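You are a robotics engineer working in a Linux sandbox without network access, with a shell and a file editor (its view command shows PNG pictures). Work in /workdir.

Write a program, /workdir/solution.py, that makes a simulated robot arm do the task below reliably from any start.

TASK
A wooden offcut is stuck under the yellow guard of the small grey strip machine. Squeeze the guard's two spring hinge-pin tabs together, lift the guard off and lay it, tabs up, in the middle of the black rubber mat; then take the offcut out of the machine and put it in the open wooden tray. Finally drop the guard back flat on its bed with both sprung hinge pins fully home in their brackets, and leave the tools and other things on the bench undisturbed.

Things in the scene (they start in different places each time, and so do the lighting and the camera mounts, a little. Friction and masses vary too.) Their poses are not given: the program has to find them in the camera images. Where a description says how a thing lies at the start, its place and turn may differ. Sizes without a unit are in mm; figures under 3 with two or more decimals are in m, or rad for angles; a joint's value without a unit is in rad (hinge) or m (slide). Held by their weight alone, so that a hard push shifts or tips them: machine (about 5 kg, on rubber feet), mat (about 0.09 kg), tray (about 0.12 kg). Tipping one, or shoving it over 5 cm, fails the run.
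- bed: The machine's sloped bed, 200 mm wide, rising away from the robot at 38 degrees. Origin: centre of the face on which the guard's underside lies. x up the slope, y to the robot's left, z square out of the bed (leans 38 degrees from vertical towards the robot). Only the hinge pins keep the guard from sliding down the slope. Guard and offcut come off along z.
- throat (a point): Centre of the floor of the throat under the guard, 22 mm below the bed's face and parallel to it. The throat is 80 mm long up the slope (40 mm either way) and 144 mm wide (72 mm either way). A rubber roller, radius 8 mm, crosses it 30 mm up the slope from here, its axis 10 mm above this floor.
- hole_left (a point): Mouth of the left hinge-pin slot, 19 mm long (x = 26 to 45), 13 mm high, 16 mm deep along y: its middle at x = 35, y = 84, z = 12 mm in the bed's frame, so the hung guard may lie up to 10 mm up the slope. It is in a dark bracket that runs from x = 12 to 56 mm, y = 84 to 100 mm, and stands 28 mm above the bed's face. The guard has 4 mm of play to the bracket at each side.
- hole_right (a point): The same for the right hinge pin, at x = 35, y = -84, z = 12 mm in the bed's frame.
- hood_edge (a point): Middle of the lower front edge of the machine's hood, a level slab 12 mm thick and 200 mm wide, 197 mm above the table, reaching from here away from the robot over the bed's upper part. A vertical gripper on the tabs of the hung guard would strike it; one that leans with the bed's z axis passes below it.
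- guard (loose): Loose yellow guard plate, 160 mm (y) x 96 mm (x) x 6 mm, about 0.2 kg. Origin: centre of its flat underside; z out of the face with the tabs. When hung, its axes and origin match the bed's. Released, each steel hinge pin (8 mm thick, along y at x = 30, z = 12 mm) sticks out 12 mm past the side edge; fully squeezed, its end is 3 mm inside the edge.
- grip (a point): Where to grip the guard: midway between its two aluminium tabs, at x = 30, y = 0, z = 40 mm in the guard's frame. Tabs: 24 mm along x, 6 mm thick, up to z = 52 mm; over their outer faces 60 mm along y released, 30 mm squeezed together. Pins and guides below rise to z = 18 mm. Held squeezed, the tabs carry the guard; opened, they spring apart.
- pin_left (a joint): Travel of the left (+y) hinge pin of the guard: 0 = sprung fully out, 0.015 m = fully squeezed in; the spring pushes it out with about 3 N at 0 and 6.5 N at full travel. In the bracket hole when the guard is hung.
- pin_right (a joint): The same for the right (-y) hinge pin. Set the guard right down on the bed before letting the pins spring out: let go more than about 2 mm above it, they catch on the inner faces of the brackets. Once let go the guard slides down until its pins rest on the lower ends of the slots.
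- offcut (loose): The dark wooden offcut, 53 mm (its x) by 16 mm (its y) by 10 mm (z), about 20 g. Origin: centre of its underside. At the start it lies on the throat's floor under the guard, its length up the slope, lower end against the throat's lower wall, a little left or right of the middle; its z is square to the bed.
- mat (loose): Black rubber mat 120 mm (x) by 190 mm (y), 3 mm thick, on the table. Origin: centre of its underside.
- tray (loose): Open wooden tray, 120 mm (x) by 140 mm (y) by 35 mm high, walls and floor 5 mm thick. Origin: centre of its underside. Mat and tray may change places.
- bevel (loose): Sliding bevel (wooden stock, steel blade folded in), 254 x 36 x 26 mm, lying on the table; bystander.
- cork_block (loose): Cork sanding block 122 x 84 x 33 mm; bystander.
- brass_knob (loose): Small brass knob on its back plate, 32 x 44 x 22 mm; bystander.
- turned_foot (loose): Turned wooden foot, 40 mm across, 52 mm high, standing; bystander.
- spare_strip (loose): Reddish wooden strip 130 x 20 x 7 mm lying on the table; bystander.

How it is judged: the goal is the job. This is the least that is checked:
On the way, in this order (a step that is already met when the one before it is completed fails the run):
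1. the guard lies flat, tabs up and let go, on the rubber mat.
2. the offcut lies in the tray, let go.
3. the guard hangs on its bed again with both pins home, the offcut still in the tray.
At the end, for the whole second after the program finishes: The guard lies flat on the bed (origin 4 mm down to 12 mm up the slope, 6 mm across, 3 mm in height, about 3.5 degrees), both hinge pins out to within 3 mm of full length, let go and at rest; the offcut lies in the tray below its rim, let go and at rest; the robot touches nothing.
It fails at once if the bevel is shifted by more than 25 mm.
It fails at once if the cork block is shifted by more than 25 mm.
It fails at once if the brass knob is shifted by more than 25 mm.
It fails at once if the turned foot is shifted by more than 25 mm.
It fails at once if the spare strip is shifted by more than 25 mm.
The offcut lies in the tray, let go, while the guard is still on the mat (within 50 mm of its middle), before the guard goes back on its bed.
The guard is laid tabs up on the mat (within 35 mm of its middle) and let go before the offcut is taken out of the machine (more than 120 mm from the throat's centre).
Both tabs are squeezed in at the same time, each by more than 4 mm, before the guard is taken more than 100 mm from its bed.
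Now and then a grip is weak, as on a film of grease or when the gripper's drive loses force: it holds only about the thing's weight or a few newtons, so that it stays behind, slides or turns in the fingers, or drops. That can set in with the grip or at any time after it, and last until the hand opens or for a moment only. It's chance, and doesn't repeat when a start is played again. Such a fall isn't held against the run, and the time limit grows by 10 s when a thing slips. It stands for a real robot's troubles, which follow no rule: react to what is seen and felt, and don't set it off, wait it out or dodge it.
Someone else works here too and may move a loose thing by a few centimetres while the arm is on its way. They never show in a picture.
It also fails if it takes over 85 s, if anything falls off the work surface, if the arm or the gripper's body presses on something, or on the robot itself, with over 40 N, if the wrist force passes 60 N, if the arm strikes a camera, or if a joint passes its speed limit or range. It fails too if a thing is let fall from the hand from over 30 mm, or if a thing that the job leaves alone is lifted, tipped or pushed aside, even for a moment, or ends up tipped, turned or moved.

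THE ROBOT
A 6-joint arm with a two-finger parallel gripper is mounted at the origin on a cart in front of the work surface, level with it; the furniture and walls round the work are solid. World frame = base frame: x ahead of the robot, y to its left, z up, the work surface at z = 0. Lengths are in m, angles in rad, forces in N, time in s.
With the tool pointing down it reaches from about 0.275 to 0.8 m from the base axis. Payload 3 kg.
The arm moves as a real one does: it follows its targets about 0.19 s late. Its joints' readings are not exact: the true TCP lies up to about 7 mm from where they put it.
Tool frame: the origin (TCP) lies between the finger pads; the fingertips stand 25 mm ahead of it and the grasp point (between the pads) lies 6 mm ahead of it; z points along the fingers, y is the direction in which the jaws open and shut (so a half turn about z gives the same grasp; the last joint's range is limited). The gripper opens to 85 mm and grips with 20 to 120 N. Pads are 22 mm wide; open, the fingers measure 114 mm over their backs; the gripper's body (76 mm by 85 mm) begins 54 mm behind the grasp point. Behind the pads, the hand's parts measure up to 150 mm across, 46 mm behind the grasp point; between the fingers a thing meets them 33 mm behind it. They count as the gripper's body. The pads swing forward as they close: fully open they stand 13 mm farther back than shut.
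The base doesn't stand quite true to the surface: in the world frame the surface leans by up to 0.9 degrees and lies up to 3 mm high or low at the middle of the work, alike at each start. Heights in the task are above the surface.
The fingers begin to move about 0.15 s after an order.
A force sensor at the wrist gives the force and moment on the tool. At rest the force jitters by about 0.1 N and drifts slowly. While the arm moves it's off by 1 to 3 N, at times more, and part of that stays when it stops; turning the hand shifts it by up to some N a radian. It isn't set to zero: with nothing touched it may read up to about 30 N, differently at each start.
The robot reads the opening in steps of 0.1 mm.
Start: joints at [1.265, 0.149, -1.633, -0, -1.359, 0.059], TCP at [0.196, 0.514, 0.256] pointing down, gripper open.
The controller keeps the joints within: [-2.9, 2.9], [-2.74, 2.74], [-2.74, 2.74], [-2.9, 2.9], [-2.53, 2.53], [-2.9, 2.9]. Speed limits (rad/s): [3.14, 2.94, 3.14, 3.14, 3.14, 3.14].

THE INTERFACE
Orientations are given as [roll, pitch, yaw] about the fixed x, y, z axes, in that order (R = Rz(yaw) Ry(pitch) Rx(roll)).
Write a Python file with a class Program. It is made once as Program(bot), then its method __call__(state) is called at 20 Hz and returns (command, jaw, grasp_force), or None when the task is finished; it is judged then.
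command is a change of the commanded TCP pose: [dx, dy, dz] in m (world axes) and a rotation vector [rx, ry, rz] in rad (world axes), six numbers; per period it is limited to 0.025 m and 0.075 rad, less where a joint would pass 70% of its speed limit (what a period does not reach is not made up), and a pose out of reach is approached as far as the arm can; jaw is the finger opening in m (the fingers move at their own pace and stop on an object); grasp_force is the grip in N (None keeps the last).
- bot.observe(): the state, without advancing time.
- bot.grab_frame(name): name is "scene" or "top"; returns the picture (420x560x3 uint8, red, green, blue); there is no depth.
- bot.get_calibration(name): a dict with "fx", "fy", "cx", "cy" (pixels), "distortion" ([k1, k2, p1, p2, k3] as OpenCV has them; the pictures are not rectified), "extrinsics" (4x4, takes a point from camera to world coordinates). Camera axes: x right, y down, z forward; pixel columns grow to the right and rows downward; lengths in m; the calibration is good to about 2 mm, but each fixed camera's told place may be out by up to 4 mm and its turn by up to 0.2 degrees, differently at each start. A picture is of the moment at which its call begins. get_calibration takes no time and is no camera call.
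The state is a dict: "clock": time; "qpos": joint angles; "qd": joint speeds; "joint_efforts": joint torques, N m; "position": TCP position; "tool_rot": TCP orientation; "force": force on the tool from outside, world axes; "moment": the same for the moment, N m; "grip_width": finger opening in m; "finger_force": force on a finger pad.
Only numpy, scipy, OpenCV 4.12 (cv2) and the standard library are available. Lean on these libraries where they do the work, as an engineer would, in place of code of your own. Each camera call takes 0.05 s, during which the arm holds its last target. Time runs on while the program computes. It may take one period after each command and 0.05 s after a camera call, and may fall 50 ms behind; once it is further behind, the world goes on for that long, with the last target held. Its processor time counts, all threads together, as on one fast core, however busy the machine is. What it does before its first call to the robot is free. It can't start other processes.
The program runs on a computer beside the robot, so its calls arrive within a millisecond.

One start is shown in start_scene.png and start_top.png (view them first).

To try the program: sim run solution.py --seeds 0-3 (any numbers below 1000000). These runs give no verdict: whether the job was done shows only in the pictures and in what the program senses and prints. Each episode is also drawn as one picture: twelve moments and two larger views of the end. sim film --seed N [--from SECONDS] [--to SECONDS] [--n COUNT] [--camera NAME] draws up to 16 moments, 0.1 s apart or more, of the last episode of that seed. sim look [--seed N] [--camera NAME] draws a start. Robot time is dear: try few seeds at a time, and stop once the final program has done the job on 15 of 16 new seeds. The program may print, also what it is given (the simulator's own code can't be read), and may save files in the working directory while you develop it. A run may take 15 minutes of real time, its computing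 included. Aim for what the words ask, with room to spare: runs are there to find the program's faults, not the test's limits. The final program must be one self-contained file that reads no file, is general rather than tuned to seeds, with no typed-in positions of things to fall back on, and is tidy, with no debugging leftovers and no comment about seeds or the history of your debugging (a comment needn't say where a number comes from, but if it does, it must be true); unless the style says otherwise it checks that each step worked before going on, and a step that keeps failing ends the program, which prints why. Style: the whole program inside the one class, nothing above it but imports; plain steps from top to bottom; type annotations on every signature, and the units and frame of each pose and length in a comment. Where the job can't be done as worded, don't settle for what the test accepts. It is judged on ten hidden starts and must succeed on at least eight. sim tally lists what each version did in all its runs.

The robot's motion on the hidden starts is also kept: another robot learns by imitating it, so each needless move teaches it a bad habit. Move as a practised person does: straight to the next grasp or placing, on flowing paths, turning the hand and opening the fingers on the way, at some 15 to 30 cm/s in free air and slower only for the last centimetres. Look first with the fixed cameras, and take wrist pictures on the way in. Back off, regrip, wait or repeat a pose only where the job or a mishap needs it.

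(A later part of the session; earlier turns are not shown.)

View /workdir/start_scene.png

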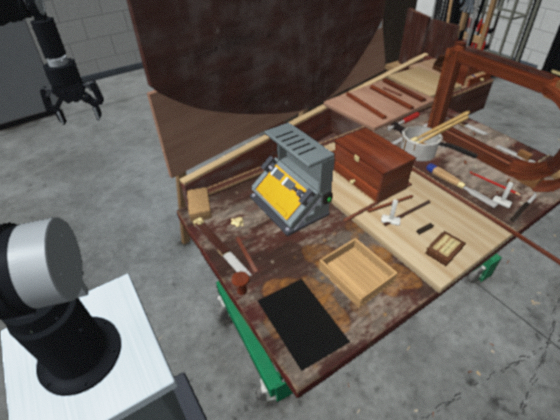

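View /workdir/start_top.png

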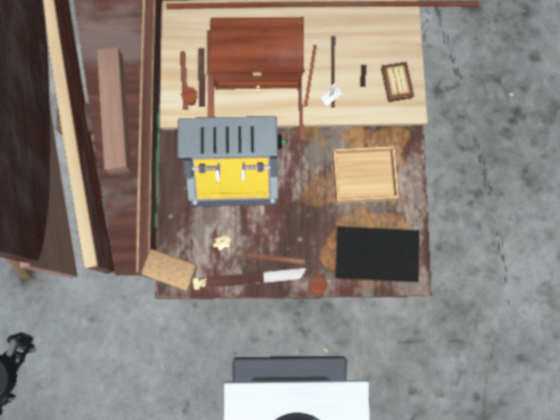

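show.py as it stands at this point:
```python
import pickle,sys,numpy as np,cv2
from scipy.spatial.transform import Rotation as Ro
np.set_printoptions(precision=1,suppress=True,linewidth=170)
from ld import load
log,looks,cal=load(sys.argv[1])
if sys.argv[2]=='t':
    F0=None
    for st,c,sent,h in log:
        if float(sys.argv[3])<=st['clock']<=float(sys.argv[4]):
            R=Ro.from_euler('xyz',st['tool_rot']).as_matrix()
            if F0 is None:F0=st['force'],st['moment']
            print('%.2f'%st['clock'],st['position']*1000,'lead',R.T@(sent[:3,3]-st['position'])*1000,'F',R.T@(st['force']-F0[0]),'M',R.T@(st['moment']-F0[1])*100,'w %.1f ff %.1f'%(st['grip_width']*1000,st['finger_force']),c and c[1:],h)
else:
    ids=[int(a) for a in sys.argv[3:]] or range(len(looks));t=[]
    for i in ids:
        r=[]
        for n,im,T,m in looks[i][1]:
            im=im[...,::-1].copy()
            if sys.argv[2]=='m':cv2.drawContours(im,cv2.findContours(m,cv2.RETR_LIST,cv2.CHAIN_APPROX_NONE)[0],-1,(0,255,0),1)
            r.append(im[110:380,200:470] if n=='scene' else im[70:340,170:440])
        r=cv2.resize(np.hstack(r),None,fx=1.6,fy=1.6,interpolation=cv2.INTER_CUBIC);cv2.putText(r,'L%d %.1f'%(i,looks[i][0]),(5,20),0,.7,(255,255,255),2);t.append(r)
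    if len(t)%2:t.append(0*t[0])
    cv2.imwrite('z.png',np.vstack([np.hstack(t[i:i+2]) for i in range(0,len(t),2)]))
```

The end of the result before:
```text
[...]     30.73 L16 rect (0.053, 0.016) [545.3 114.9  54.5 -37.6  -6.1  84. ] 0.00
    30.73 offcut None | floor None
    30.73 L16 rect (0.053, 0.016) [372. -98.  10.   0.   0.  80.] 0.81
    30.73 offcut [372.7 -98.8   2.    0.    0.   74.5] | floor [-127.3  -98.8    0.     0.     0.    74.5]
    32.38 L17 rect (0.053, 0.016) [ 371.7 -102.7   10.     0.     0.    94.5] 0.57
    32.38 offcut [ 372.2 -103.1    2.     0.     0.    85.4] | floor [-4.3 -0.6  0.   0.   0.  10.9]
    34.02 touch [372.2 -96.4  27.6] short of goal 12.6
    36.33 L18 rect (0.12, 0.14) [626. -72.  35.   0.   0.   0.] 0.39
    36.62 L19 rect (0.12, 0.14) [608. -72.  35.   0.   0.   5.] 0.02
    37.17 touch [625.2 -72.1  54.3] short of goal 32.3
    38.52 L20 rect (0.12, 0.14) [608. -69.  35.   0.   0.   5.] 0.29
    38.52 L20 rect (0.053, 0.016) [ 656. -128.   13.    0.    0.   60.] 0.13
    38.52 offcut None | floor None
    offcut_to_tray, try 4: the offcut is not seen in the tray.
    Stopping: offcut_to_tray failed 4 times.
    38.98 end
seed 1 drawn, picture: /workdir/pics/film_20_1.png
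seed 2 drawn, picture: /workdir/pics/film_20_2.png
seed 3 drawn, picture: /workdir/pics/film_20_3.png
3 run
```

```bash
cd /workdir; python3 show.py 5 m 9 10 11 8; cp z.png z1.png; python3 show.py 6 m 9 10 11 12 13 14 15 16 17 18 19 20
```

View /workdir/z1.png

View /workdir/z.png

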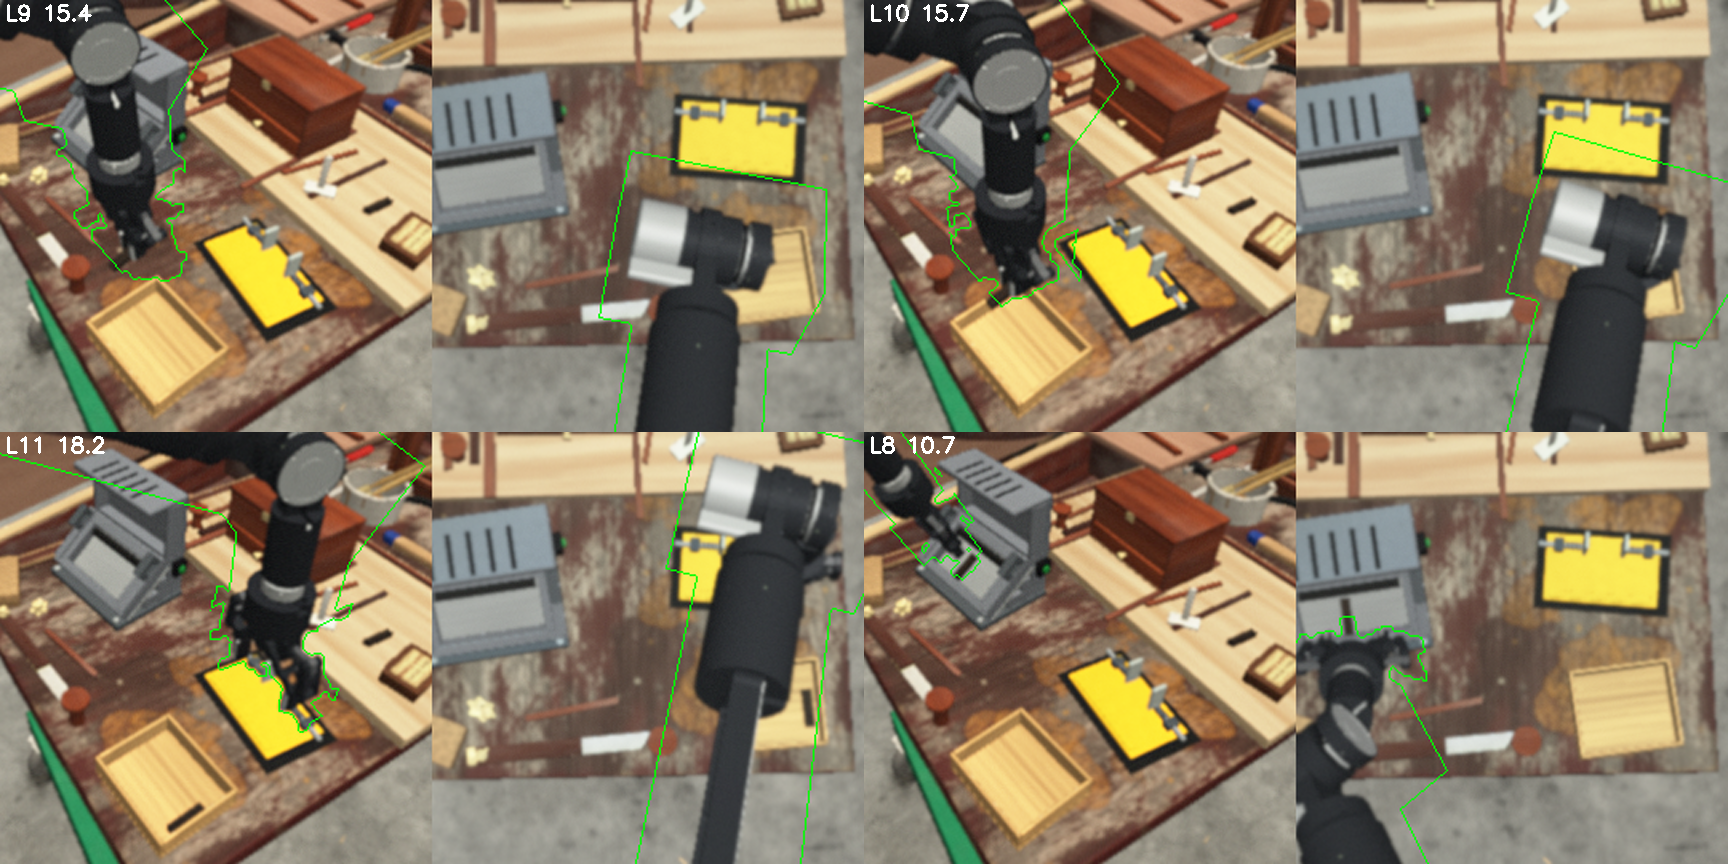

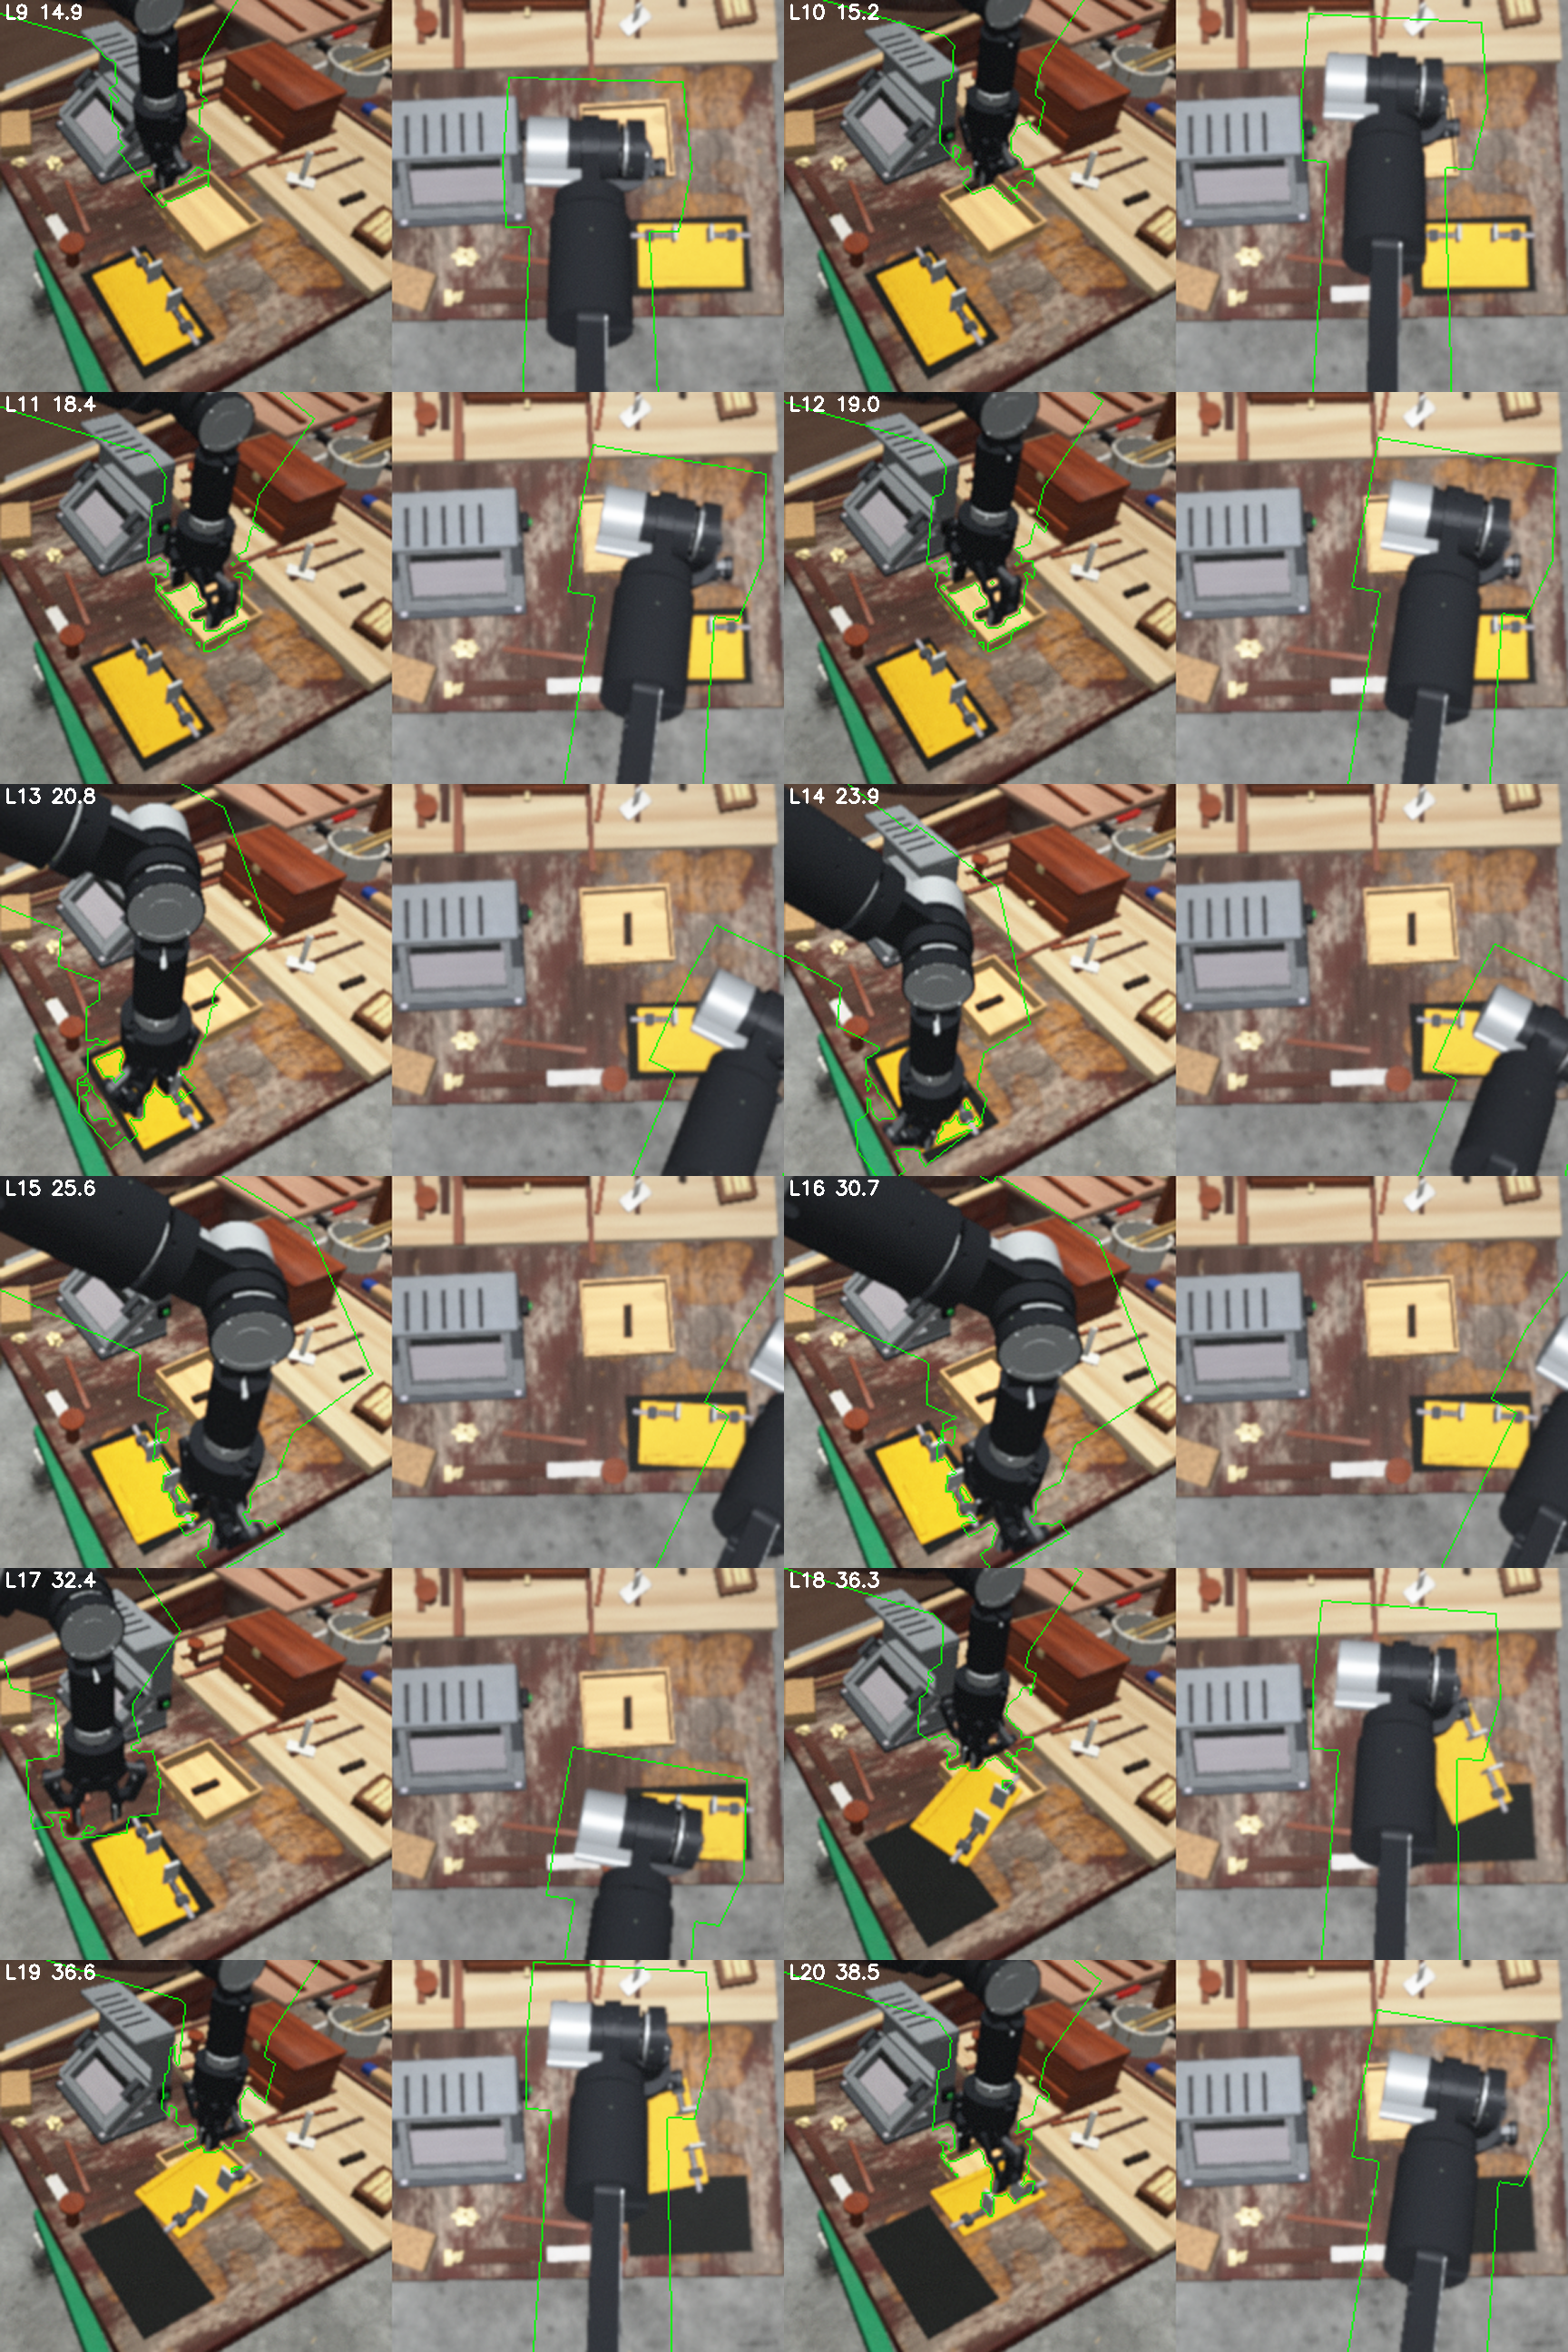

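```bash
cd /workdir; python3 show.py 4 t 12.7 14.1 | cut -c1-150; echo; python3 show.py 6 t 12.2 13.6 | cut -c1-150
```

```text
12.73 [570.9 157.7  60.5] lead [0.1 0.2 2.9] F [0. 0. 0.] M [0. 0. 0.] w 42.0 ff 0.0 (0.042, 20.0) None
12.78 [571.2 157.7  60.1] lead [0.2 0.2 2.9] F [-0.3 -0.5 -0.1] M [-0.   0.4 -0.2] w 42.0 ff 0.0 (0.042, 20.0) None
12.83 [571.6 157.6  59.7] lead [-0.6  0.1 -3.4] F [-1.1 -0.2 -3.4] M [ 4.2 -9.2 -1.9] w 42.0 ff 1.5 (0.042, 20.0) None
12.88 [571.9 157.6  59.4] lead [-0.7  0.1 -3.9] F [ -4.5   1.4 -16. ] M [ -5.3 -63.1  -5. ] w 42.0 ff 8.1 (0.042, 20.0) None
12.93 [572.  157.6  59.3] lead [-0.8  0.2 -3.9] F [ -6.2   3.  -19.5] M [-24.8 -91.   -5.7] w 42.0 ff 10.0 (0.042, 20.0) None
12.98 [572.  157.6  59.3] lead [-0.7  0.1 -3.9] F [ -6.2   2.9 -19.5] M [-23.3 -90.   -4.7] w 42.0 ff 10.1 (0.042, 20.0) None
13.03 [572.  157.6  59.3] lead [-0.8  0.1 -3.9] F [ -6.    2.9 -19.5] M [-23.5 -90.   -5.9] w 42.0 ff 10.1 (0.042, 20.0) None
13.08 [572.  157.6  59.4] lead [-0.8  0.2 -3.8] F [ -8.    2.8 -14.1] M [ -28.5 -130.1   -7.7] w 42.0 ff 7.6 (0.042, 20.0) None
13.13 [572.  157.7  59.7] lead [-1.   0.2 -3.6] F [-9.4  2.8 -8.1] M [ -36.4 -162.4  -16.6] w 42.0 ff 4.6 (0.042, 20.0) None
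13.18 [572.1 157.7  59.8] lead [-1.1  0.2 -3.6] F [-8.2  2.6 -5.4] M [ -32.9 -140.   -16.3] w 42.0 ff 3.4 (0.0, 20.0) None
13.23 [572.2 157.7  59.9] lead [-1.2  0.3 -3.5] F [-6.1  1.9 -4.6] M [ -28.2 -107.1  -13.5] w 42.0 ff 2.6 (0.0, 20.0) None
13.28 [572.2 157.7  60. ] lead [-1.3  0.3 -3.4] F [-5.   1.3 -3.4] M [-25.6 -86.1 -10.9] w 42.0 ff 2.0 (0.0, 20.0) None
13.33 [572.3 157.7  60.1] lead [-1.4  0.3 -3.3] F [-3.8  1.3 -2.6] M [-20.  -61.3  -8. ] w 42.0 ff 1.4 (0.0, 20.0) None
13.38 [572.5 158.1  60.6] lead [-1.7  0.7 -3. ] F [ -3.8  -4.3 -20.3] M [132.4 -45.6  -8.5] w 36.2 ff 10.2 (0.0, 20.0) None
13.43 [572.7 158.2  61.2] lead [-2.1  0.9 -2.5] F [ -6.    2.2 -32.1] M [-34.6 -63.1   4.6] w 29.1 ff 15.6 (0.0, 20.0) None
13.48 [572.9 158.1  61.9] lead [-2.8  0.9 -3.1] F [ -7.    1.9 -37.5] M [-23.  -94.8   1.9] w 21.8 ff 18.9 (0.0, 20.0) offcut
13.53 [573.  158.1  62.2] lead [-3.4  1.  -4.9] F [ -6.    0.3 -34.7] M [  5.6 -63.5  -0.6] w 14.0 ff 17.3 (0.0, 20.0) offcut
13.58 [573.1 158.3  62.4] lead [-4.1  1.2 -7.8] F [ -7.5  -3.1 -28. ] M [  67.8 -106.7   -4.7] w 12.4 ff 24.2 (0.0, 20.0) offcut
13.63 [573.1 158.3  62.6] lead [ 0.  0. -1.] F [-10.1  -4.5 -19.2] M [  86.7 -174.3   -7.6] w 12.4 ff 22.0 (0.0, 20.0) offcut
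13.68 [573.2 158.1  63.2] lead [-0.4 -0.1 -2.4] F [-5.3 -2.  -2.4] M [ 32.  -90.6  -4.7] w 12.4 ff 20.9 (0.0, 20.0) offcut
13.73 [573.4 157.9  64.2] lead [-1.1 -0.2 -4.6] F [-0.6 -0.2 -0.1] M [ 0.7 -0.5  0.2] w 12.4 ff 19.5 (0.0, 20.0) offcut
13.78 [573.4 157.8  64.3] lead [-1.2 -0.3 -8.4] F [-0.6  0.2  0.6] M [-1.7 -3.1 -0.1] w 12.4 ff 19.5 (0.0, 20.0) offcut
13.83 [573.4 157.8  64.3] lead [ -1.2  -0.3 -13.2] F [-0.7  0.2  0.8] M [-0.9 -3.1 -0.7] w 12.4 ff 19.5 (0.0, 20.0) offcut
13.88 [573.4 157.6  65.2] lead [ -1.7  -0.4 -18.3] F [-1.  -0.4  0.8] M [ 0.  -4.  -0.5] w 12.4 ff 19.5 (0.0, 20.0) offcut
13.93 [573.1 157.1  67.5] lead [ -2.5  -0.9 -22. ] F [ 0.  -0.3  1.1] M [-1.5  0.2 -1. ] w 12.4 ff 19.5 (0.0, 20.0) offcut
13.98 [571.6 156.9  70.5] lead [ -2.8  -1.3 -24.5] F [-0.3 -0.5  0.7] M [-1.8 -0.1 -0.3] w 12.4 ff 19.5 (0.0, 20.0) offcut
14.03 [569.4 157.1  74.3] lead [ -2.6  -1.4 -25.9] F [-0.4  0.4  0.6] M [-1.9 -1.8 -1.4] w 12.4 ff 19.5 (0.0, 20.0) offcut
14.08 [566.7 157.7  78.9] lead [ -2.3  -1.3 -26.4] F [ 0.1 -0.1  1. ] M [-0.2 -2.3 -0.5] w 12.4 ff 19.5 (0.0, 20.0) offcut

12.22 [523.1 191.8  56.7] lead [0.1 0.2 2.9] F [0. 0. 0.] M [0. 0. 0.] w 42.0 ff 0.0 (0.042, 20.0) None
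12.28 [523.5 191.8  56.3] lead [0.1 0.2 2.9] F [ 0.3 -0.   0. ] M [0.2 0.4 0.3] w 42.0 ff 0.0 (0.042, 20.0) None
12.32 [523.8 191.8  55.9] lead [-0.6  0.  -3.4] F [-1.9  0.5 -8.9] M [  4.7 -33.3  -2.4] w 42.0 ff 4.8 (0.042, 20.0) None
12.38 [524.  191.9  55.6] lead [-0.7  0.1 -3.8] F [ -6.5   1.3 -25.9] M [  -3.7 -103.4   -3.3] w 42.0 ff 13.5 (0.042, 20.0) None
12.43 [524.1 191.9  55.5] lead [-0.7  0.1 -3.9] F [ -8.3   2.4 -29.4] M [ -16.9 -137.8   -2.9] w 42.0 ff 15.3 (0.042, 20.0) None
12.47 [524.1 191.9  55.6] lead [-0.8  0.1 -3.9] F [ -8.4   2.2 -29.4] M [ -15.6 -137.7   -3.4] w 42.0 ff 15.3 (0.042, 20.0) None
12.53 [524.1 191.9  55.6] lead [-0.8  0.1 -3.8] F [-10.    2.2 -24.1] M [ -16.9 -173.    -4.5] w 42.0 ff 12.8 (0.042, 20.0) None
12.57 [524.1 191.9  55.9] lead [-1.   0.1 -3.6] F [-13.7   1.8 -12.7] M [ -22.1 -255.4   -7.6] w 42.0 ff 7.6 (0.042, 20.0) None
12.62 [524.2 191.8  56.2] lead [-1.1  0.  -3.4] F [-10.3   0.1  -6.3] M [  11.9 -193.5  -15.5] w 42.0 ff 4.3 (0.042, 20.0) None
12.68 [524.3 191.8  56.5] lead [-1.4  0.1 -3.2] F [-4.9  0.7 -3.1] M [ -8.5 -97.6 -10.8] w 42.0 ff 2.2 (0.0, 20.0) None
12.72 [524.5 191.9  56.8] lead [-1.7  0.2 -3. ] F [-1.4  0.3 -0.9] M [ -6.7 -32.8  -3.3] w 42.0 ff 0.7 (0.0, 20.0) None
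12.78 [524.6 192.   57.1] lead [-1.9  0.3 -2.8] F [0.1 0.1 0.4] M [-0.3 -1.1 -0.7] w 42.0 ff 0.0 (0.0, 20.0) None
12.82 [524.9 192.1  57.7] lead [-2.4  0.4 -2.3] F [-0.1  0.1  0.4] M [-0.2  0.2  0.1] w 42.0 ff 0.0 (0.0, 20.0) None
12.88 [525.1 192.3  58.6] lead [-3.1  0.6 -1.7] F [ 0.1 -0.3  0.4] M [ 1.1  1.  -0.6] w 36.1 ff 0.0 (0.0, 20.0) None
12.93 [525.3 192.1  59.5] lead [-3.6  0.5 -1. ] F [ 0.3 -0.2  1.1] M [0.6 0.6 0.3] w 28.8 ff 0.0 (0.0, 20.0) None
12.97 [525.3 191.9  60.1] lead [-3.9  0.3 -0.4] F [ 0.3 -0.2  0.9] M [-0.5  0.2 -0.3] w 21.2 ff 0.0 (0.0, 20.0) None
13.03 [524.9 191.8  60.3] lead [-3.7  0.2 -0.1] F [ 0.5 -0.1  0.5] M [ 1.2  1.3 -0.2] w 13.7 ff 0.0 (0.0, 20.0) None
13.07 [524.6 191.6  60.4] lead [-3.7  0.  -0.8] F [ 3.3 -0.4  0.7] M [12.7 64.2  0.6] w 12.2 ff 22.5 (0.0, 20.0) offcut
13.12 [524.5 191.6  60.6] lead [-4.  -0.  -2.7] F [ 4.1 -0.6  0.7] M [14.  81.6  0.4] w 12.2 ff 22.5 (0.0, 20.0) offcut
13.18 [524.3 191.5  60.7] lead [-4.5 -0.  -5.6] F [ 5.5 -0.8  0.9] M [ 12.2 105.5  -1.2] w 12.2 ff 22.5 (0.0, 20.0) offcut
13.22 [524.1 191.4  60.9] lead [-5.1 -0.1 -9.4] F [ 6.6 -1.1  0.7] M [ 21.7 133.    1.1] w 12.2 ff 22.5 (0.0, 20.0) offcut
13.28 [523.5 191.2  61.6] lead [ -6.   -0.2 -14.8] F [7.8 0.1 0.9] M [ 13.1 155.9  -0.8] w 12.2 ff 22.5 (0.0, 20.0) offcut
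13.32 [522.5 191.2  63. ] lead [ -7.2  -0.1 -21.8] F [ 8.5 -0.5  0.3] M [ 12.5 160.8  -1.3] w 12.2 ff 22.5 (0.0, 20.0) offcut
13.38 [520.9 191.1  65. ] lead [ -8.5  -0.1 -29.1] F [10.6 -0.2  0.6] M [ 12.4 174.6  -0.8] w 12.2 ff 22.5 (0.0, 20.0) offcut
13.43 [518.5 191.   68.1] lead [ -9.8   0.1 -36.4] F [10.1 -0.1  0.2] M [ 13.  191.6  -1. ] w 12.2 ff 22.5 (0.0, 20.0) offcut
13.47 [515.2 190.9  72.4] lead [-10.6   2.2 -41.1] F [11.  -0.6  1.5] M [ 13.2 191.9  -1.6] w 12.2 ff 22.5 (0.0, 20.0) offcut
13.53 [510.6 190.5  77.9] lead [-10.8   6.3 -43.2] F [ 3.  -0.7  2.1] M [13.5 26.6 -0.2] w 12.2 ff 22.5 (0.0, 20.0) offcut
13.57 [504.1 189.3  83.5] lead [ -9.   11.7 -42. ] F [-2.2  0.4  2.9] M [ 2.2 -5.8 -0.4] w 12.2 ff 22.5 (0.0, 20.0) offcut
```

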